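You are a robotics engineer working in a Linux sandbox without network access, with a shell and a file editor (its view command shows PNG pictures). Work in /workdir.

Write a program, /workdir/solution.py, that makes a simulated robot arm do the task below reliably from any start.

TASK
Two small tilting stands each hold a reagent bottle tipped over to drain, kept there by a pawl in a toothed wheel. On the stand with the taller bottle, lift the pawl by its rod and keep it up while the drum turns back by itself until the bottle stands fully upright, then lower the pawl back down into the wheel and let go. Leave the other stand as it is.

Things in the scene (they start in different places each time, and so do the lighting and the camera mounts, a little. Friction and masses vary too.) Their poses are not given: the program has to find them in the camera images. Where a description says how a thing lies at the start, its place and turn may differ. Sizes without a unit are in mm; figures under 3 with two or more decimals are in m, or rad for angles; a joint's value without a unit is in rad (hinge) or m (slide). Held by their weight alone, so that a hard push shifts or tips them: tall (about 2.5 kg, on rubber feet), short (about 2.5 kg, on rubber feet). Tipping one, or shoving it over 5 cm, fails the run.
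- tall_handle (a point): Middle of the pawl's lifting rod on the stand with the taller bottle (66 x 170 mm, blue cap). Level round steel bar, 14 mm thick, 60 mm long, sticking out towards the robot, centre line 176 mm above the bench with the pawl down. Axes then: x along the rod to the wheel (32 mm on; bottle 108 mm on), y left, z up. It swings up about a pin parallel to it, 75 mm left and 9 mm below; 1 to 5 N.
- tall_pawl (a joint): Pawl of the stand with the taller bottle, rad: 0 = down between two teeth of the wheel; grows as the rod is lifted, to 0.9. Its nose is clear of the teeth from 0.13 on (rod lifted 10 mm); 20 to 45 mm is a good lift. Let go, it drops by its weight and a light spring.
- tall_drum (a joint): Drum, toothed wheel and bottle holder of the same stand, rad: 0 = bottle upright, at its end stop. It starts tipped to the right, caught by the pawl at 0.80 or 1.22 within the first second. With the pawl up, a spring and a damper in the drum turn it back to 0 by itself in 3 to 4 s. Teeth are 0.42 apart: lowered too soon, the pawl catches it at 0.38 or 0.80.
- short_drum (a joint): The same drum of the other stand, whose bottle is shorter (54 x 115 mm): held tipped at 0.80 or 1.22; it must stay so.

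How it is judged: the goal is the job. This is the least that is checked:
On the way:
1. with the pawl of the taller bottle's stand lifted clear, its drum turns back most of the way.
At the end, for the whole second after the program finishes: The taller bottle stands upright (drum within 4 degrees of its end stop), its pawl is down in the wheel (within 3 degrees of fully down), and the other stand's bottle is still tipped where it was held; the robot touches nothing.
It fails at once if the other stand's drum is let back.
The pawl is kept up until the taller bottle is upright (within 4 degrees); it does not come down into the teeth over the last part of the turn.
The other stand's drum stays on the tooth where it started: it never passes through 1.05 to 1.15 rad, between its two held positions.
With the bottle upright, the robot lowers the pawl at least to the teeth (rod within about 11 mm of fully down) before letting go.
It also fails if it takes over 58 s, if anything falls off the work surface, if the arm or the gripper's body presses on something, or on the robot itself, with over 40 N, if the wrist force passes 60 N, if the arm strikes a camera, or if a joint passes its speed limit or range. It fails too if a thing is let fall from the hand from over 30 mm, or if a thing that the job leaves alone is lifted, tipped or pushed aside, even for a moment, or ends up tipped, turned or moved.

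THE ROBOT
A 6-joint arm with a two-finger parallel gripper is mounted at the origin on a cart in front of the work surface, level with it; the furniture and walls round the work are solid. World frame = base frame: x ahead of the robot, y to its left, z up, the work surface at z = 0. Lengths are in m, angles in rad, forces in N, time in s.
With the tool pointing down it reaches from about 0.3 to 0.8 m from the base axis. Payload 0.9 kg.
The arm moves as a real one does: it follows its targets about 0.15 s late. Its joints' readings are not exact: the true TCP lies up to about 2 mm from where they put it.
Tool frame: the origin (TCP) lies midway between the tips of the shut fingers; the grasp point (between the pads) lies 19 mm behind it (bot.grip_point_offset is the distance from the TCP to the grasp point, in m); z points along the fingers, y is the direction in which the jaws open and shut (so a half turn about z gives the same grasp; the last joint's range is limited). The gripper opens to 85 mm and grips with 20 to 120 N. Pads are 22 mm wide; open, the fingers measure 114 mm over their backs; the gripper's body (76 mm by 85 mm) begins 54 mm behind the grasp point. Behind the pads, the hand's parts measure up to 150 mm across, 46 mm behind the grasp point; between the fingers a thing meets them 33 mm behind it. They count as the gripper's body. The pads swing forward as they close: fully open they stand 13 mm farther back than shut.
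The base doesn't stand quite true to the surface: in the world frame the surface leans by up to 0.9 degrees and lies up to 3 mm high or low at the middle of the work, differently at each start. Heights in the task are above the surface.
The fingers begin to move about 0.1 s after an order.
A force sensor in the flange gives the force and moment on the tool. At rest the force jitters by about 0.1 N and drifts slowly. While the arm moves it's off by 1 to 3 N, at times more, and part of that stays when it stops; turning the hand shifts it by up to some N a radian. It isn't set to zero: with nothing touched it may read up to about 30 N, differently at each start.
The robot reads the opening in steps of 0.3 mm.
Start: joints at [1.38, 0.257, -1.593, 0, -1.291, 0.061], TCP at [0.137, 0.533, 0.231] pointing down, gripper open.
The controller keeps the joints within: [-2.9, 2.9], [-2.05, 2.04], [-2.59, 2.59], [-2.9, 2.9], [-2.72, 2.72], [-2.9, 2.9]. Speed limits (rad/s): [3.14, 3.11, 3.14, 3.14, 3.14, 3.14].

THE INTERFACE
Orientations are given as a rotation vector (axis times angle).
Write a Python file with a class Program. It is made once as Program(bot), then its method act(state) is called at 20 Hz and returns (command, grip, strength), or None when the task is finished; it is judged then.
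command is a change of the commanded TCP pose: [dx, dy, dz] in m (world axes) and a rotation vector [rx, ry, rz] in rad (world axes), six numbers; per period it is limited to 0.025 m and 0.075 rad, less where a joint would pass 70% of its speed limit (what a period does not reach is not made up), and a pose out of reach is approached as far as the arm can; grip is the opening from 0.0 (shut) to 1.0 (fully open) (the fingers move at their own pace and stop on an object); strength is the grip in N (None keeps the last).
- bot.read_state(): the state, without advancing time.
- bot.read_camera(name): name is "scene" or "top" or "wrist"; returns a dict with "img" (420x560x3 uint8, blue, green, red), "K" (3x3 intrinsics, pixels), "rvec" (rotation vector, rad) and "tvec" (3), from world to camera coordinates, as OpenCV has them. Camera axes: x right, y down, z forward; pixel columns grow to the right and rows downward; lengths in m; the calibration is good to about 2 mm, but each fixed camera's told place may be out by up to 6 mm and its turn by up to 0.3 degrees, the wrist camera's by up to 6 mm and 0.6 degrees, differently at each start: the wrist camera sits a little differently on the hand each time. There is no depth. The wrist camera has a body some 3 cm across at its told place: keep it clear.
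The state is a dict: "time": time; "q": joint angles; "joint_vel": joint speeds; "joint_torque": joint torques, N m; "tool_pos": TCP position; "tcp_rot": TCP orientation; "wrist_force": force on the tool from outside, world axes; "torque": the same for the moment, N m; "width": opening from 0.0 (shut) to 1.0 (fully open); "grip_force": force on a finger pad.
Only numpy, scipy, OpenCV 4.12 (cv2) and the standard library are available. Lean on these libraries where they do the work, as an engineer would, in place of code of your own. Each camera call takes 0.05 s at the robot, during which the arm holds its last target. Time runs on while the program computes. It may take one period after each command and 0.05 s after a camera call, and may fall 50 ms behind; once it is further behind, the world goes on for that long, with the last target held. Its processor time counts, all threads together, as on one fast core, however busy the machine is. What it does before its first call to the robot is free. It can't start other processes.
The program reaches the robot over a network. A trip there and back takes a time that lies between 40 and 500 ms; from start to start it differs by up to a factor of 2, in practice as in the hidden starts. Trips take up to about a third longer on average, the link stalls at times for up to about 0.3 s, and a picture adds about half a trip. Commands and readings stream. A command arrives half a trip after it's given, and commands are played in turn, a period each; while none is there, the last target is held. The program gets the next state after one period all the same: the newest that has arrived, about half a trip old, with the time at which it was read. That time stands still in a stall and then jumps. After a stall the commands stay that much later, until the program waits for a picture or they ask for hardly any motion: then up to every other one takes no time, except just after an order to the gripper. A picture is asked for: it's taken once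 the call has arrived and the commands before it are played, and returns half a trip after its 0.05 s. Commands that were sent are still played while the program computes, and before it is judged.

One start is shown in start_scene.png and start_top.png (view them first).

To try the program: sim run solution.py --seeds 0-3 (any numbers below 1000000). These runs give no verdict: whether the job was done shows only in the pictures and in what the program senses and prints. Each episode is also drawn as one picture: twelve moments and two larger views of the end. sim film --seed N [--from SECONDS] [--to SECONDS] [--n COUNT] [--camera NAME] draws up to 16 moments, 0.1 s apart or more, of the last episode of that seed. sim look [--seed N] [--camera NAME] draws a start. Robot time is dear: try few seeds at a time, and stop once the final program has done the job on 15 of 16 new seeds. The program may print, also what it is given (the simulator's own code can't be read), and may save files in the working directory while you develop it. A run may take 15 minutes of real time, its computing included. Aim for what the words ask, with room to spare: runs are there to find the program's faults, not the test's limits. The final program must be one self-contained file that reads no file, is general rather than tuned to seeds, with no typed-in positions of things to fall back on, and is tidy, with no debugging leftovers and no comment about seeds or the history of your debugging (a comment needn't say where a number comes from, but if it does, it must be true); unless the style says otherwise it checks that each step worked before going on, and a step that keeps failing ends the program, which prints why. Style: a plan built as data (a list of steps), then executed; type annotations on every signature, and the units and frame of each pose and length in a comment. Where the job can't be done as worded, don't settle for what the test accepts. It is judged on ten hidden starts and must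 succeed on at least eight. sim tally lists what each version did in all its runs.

View /workdir/start_scene.png

View /workdir/start_top.png

```bash
cd /workdir; ls -la; sim --help; sim run --help; sim look --help; sim film --help; nproc; python3 -c "import cv2,scipy;print(cv2.__version__,scipy.__version__)"
```

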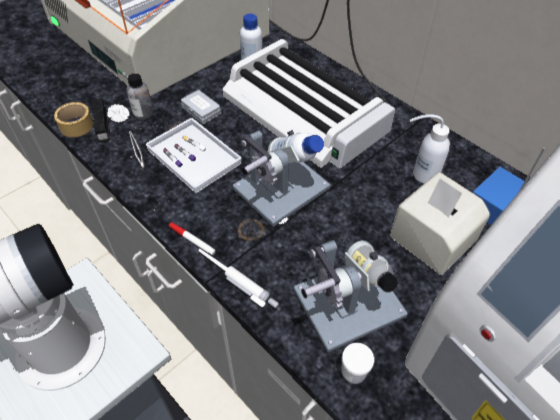

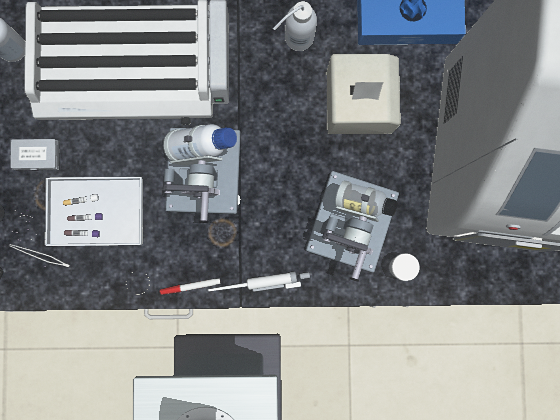

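```text
total 688
drwxr-xr-x  3 agent agent   4096 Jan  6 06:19 .
drwxr-xr-x 23 root  root    4096 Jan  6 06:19 ..
drwxr-xr-x  2 agent agent   4096 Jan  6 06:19 pics
-rw-r--r--  1 agent agent 334808 Jan  1  1970 start_scene.png
-rw-r--r--  1 agent agent 355287 Jan  1  1970 start_top.png
usage: sim [-h] {run,look,film,tally} ...

positional arguments:
  {run,look,film,tally}

options:
  -h, --help            show this help message and exit
usage: sim run [-h] [--seeds SEEDS] [--film] program

positional arguments:
  program

options:
  -h, --help     show this help message and exit
  --seeds SEEDS
  --film
usage: sim look [-h] [--seed SEED] [--camera CAMERA]

options:
  -h, --help       show this help message and exit
  --seed SEED
  --camera CAMERA
usage: sim film [-h] [--seed SEED] [--from START] [--to STOP] [--n N]
                [--camera CAMERA]

options:
  -h, --help       show this help message and exit
  --seed SEED
  --from START
  --to STOP
  --n N
  --camera CAMERA
4
4.12.0 1.16.1
```

```bash
cd /workdir; for s in 0 1 2 3 4 5; do sim look --seed $s; done; sim look --seed 0 --camera wrist; ls -la pics
```

```text
picture: /workdir/pics/look_1.png
picture: /workdir/pics/look_2.png
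picture: /workdir/pics/look_3.png
picture: /workdir/pics/look_4.png
picture: /workdir/pics/look_5.png
picture: /workdir/pics/look_6.png
picture: /workdir/pics/look_7.png
total 2196
drwxr-xr-x 2 agent agent   4096 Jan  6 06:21 .
drwxr-xr-x 3 agent agent   4096 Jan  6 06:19 ..
-rw-r--r-- 1 agent agent 320106 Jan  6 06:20 look_1.png
-rw-r--r-- 1 agent agent 332118 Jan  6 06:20 look_2.png
-rw-r--r-- 1 agent agent 331046 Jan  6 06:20 look_3.png
-rw-r--r-- 1 agent agent 327530 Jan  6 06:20 look_4.png
-rw-r--r-- 1 agent agent 330258 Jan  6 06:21 look_5.png
-rw-r--r-- 1 agent agent 340576 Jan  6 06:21 look_6.png
-rw-r--r-- 1 agent agent 243724 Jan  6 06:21 look_7.png
```

```bash
cd /workdir; python3 -c "
import cv2,numpy as np
im=[cv2.imread(f'pics/look_{i}.png') for i in range(1,8)]
print([i.shape for i in im])
cv2.imwrite('m.png',np.vstack([np.hstack(im[:3]),np.hstack(im[3:6])]))"
```

View /workdir/m.png

View /workdir/pics/look_7.png

```text
[(420, 560, 3), (420, 560, 3), (420, 560, 3), (420, 560, 3), (420, 560, 3), (420, 560, 3), (420, 560, 3)]
```

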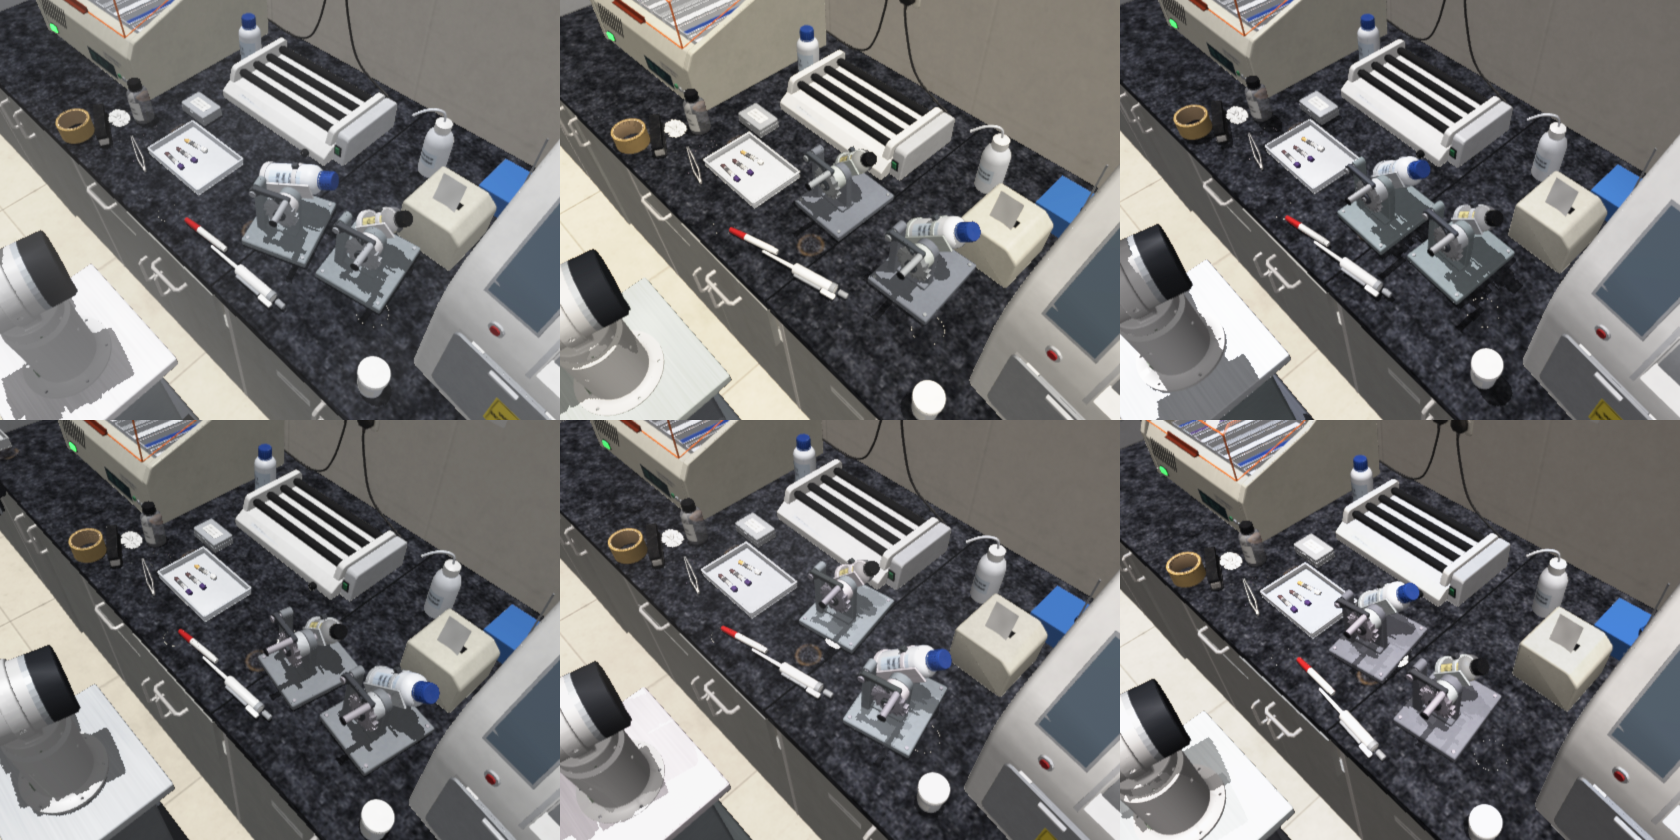

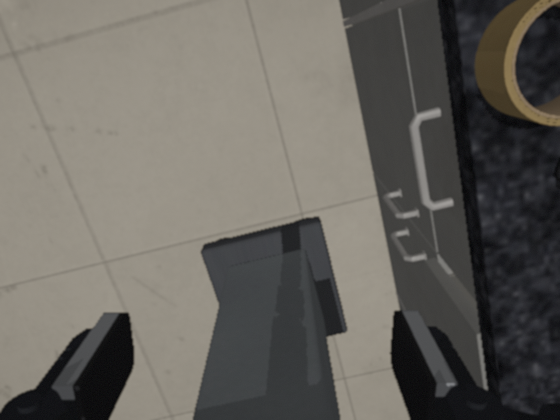

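```bash
cd /workdir; mkdir -p data; cat > probe0.py <<'E'
import numpy as np, cv2, pickle, time
from scipy.spatial.transform import Rotation as R
np.set_printoptions(precision=4,suppress=True)
class Program:
    def __init__(s,bot):
        s.bot=bot; s.n=0
    def act(s,st):
        s.n+=1
        if s.n==1: print(st, s.bot.grip_point_offset,[a for a in dir(s.bot) if a[0]!='_'])
        if s.n<20: return np.zeros(6),1.0,None
        d={}
        for c in ('scene','top','wrist'):
            d[c]=f=s.bot.read_camera(c)
            Rm=R.from_rotvec(np.ravel(f['rvec'])).as_matrix()
            print(c,f['K'],'pos',-Rm.T@np.ravel(f['tvec']),'axes',Rm, s.bot.read_state()['time'])
        d['st']=st
        pickle.dump(d,open(f'data/p0_{time.time():.0f}.pkl','wb'))
        return None
E
sim run probe0.py --seeds 0-1; ls data
```

```text
seed 0: ran (3.34 s)
  peaks (forces smoothed over 0.04 s; joint_speed as a share of its limit): {'wrist_N': 0.03, 'joint_speed': 0.0}
  printed:
    {'time': 0.0, 'q': array([ 1.3796,  0.2577, -1.5939,  0.0001, -1.2911,  0.0606]), 'joint_vel': array([ 0.0005, -0.0003, -0.0012, -0.0007, -0.0009,  0.0001]), 'joint_torque': array([  0.005 , -26.5553,  12.8243,  -0.6105,  -0.0338,   0.0101]), 'tool_pos': array([0.1369, 0.5324, 0.2307]), 'tcp_rot': array([ 2.4823,  1.9245, -0.0014]), 'wrist_force': array([ 2.6292,  4.7182, -7.8816]), 'torque': array([ 0.1247, -0.1554, -0.0507]), 'grip_force': 0.0, 'width': 1.001334894613583} 0.0187 ['MotionError', 'grip_point_offset', 'read_camera', 'read_state']
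    scene [[515.3114   0.     287.6084]
     [  0.     515.3114 206.0624]
     [  0.       0.       1.    ]] pos [ 0.0281 -0.628   0.9814] axes [[ 0.7059 -0.7077 -0.0288]
     [-0.5604 -0.5332 -0.6338]
     [ 0.4332  0.4635 -0.773 ]] 1.225
    top [[666.6633   0.     269.3651]
     [  0.     666.6633 217.4819]
     [  0.       0.       1.    ]] pos [ 0.4091 -0.1375  1.5118] axes [[ 0.0027 -1.     -0.0068]
     [-0.9979 -0.0022 -0.0654]
     [ 0.0654  0.0069 -0.9978]] 1.5917
    wrist [[449.0079   0.     285.0405]
     [  0.     449.0079 210.77  ]
     [  0.       0.       1.    ]] pos [0.1666 0.6104 0.3725] axes [[ 0.9686 -0.2486  0.0004]
     [-0.2353 -0.9164  0.3238]
     [-0.0801 -0.3137 -0.9461]] 1.9417
seed 1: ran (3.2 s)
  peaks (forces smoothed over 0.04 s; joint_speed as a share of its limit): {'wrist_N': 0.02, 'joint_speed': 0.0}
  printed:
    {'time': 0.0, 'q': array([ 1.3796,  0.2577, -1.594 ,  0.0001, -1.2911,  0.0606]), 'joint_vel': array([-0.0002,  0.0002, -0.0004, -0.0005,  0.0016,  0.0004]), 'joint_torque': array([ -0.2423, -26.2478,  12.8965,  -0.6281,   0.0176,   0.0236]), 'tool_pos': array([0.1369, 0.5324, 0.2307]), 'tcp_rot': array([ 2.4823,  1.9245, -0.0014]), 'wrist_force': array([ 0.61  , -4.7369, -2.0388]), 'torque': array([-0.0466,  0.0191, -0.0467]), 'grip_force': 0.0, 'width': 1.001334894613583} 0.0187 ['MotionError', 'grip_point_offset', 'read_camera', 'read_state']
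    scene [[515.3114   0.     287.6084]
     [  0.     515.3114 206.0624]
     [  0.       0.       1.    ]] pos [ 0.0563 -0.6006  0.991 ] axes [[ 0.7112 -0.7029 -0.0113]
     [-0.5498 -0.5462 -0.632 ]
     [ 0.4381  0.4556 -0.7749]] 1.1833
    top [[666.6633   0.     269.3651]
     [  0.     666.6633 217.4819]
     [  0.       0.       1.    ]] pos [ 0.4272 -0.1343  1.5052] axes [[-0.0192 -0.9998  0.0068]
     [-0.9994  0.019  -0.0288]
     [ 0.0287 -0.0074 -0.9996]] 1.4667
    wrist [[449.0079   0.     285.0405]
     [  0.     449.0079 210.77  ]
     [  0.       0.       1.    ]] pos [0.1666 0.6104 0.3725] axes [[ 0.9686 -0.2486  0.0004]
     [-0.2353 -0.9164  0.3238]
     [-0.0801 -0.3137 -0.9461]] 1.8167
seed 0 drawn, picture: /workdir/pics/film_2_0.png
seed 1 drawn, picture: /workdir/pics/film_2_1.png
2 run
p0_1799216548.pkl
```

View /workdir/pics/film_2_0.png

```bash
cd /workdir; python3 -c "
import cv2,numpy as np
a=cv2.imread('start_top.png')[100:300,140:420];b=cv2.imread('start_scene.png')[110:350,200:440]
a=cv2.resize(a,None,fx=4,fy=4,interpolation=cv2.INTER_CUBIC);b=cv2.resize(b,(800,800),interpolation=cv2.INTER_CUBIC)
cv2.imwrite('m.png',np.hstack([a,b]))"
```

View /workdir/m.png

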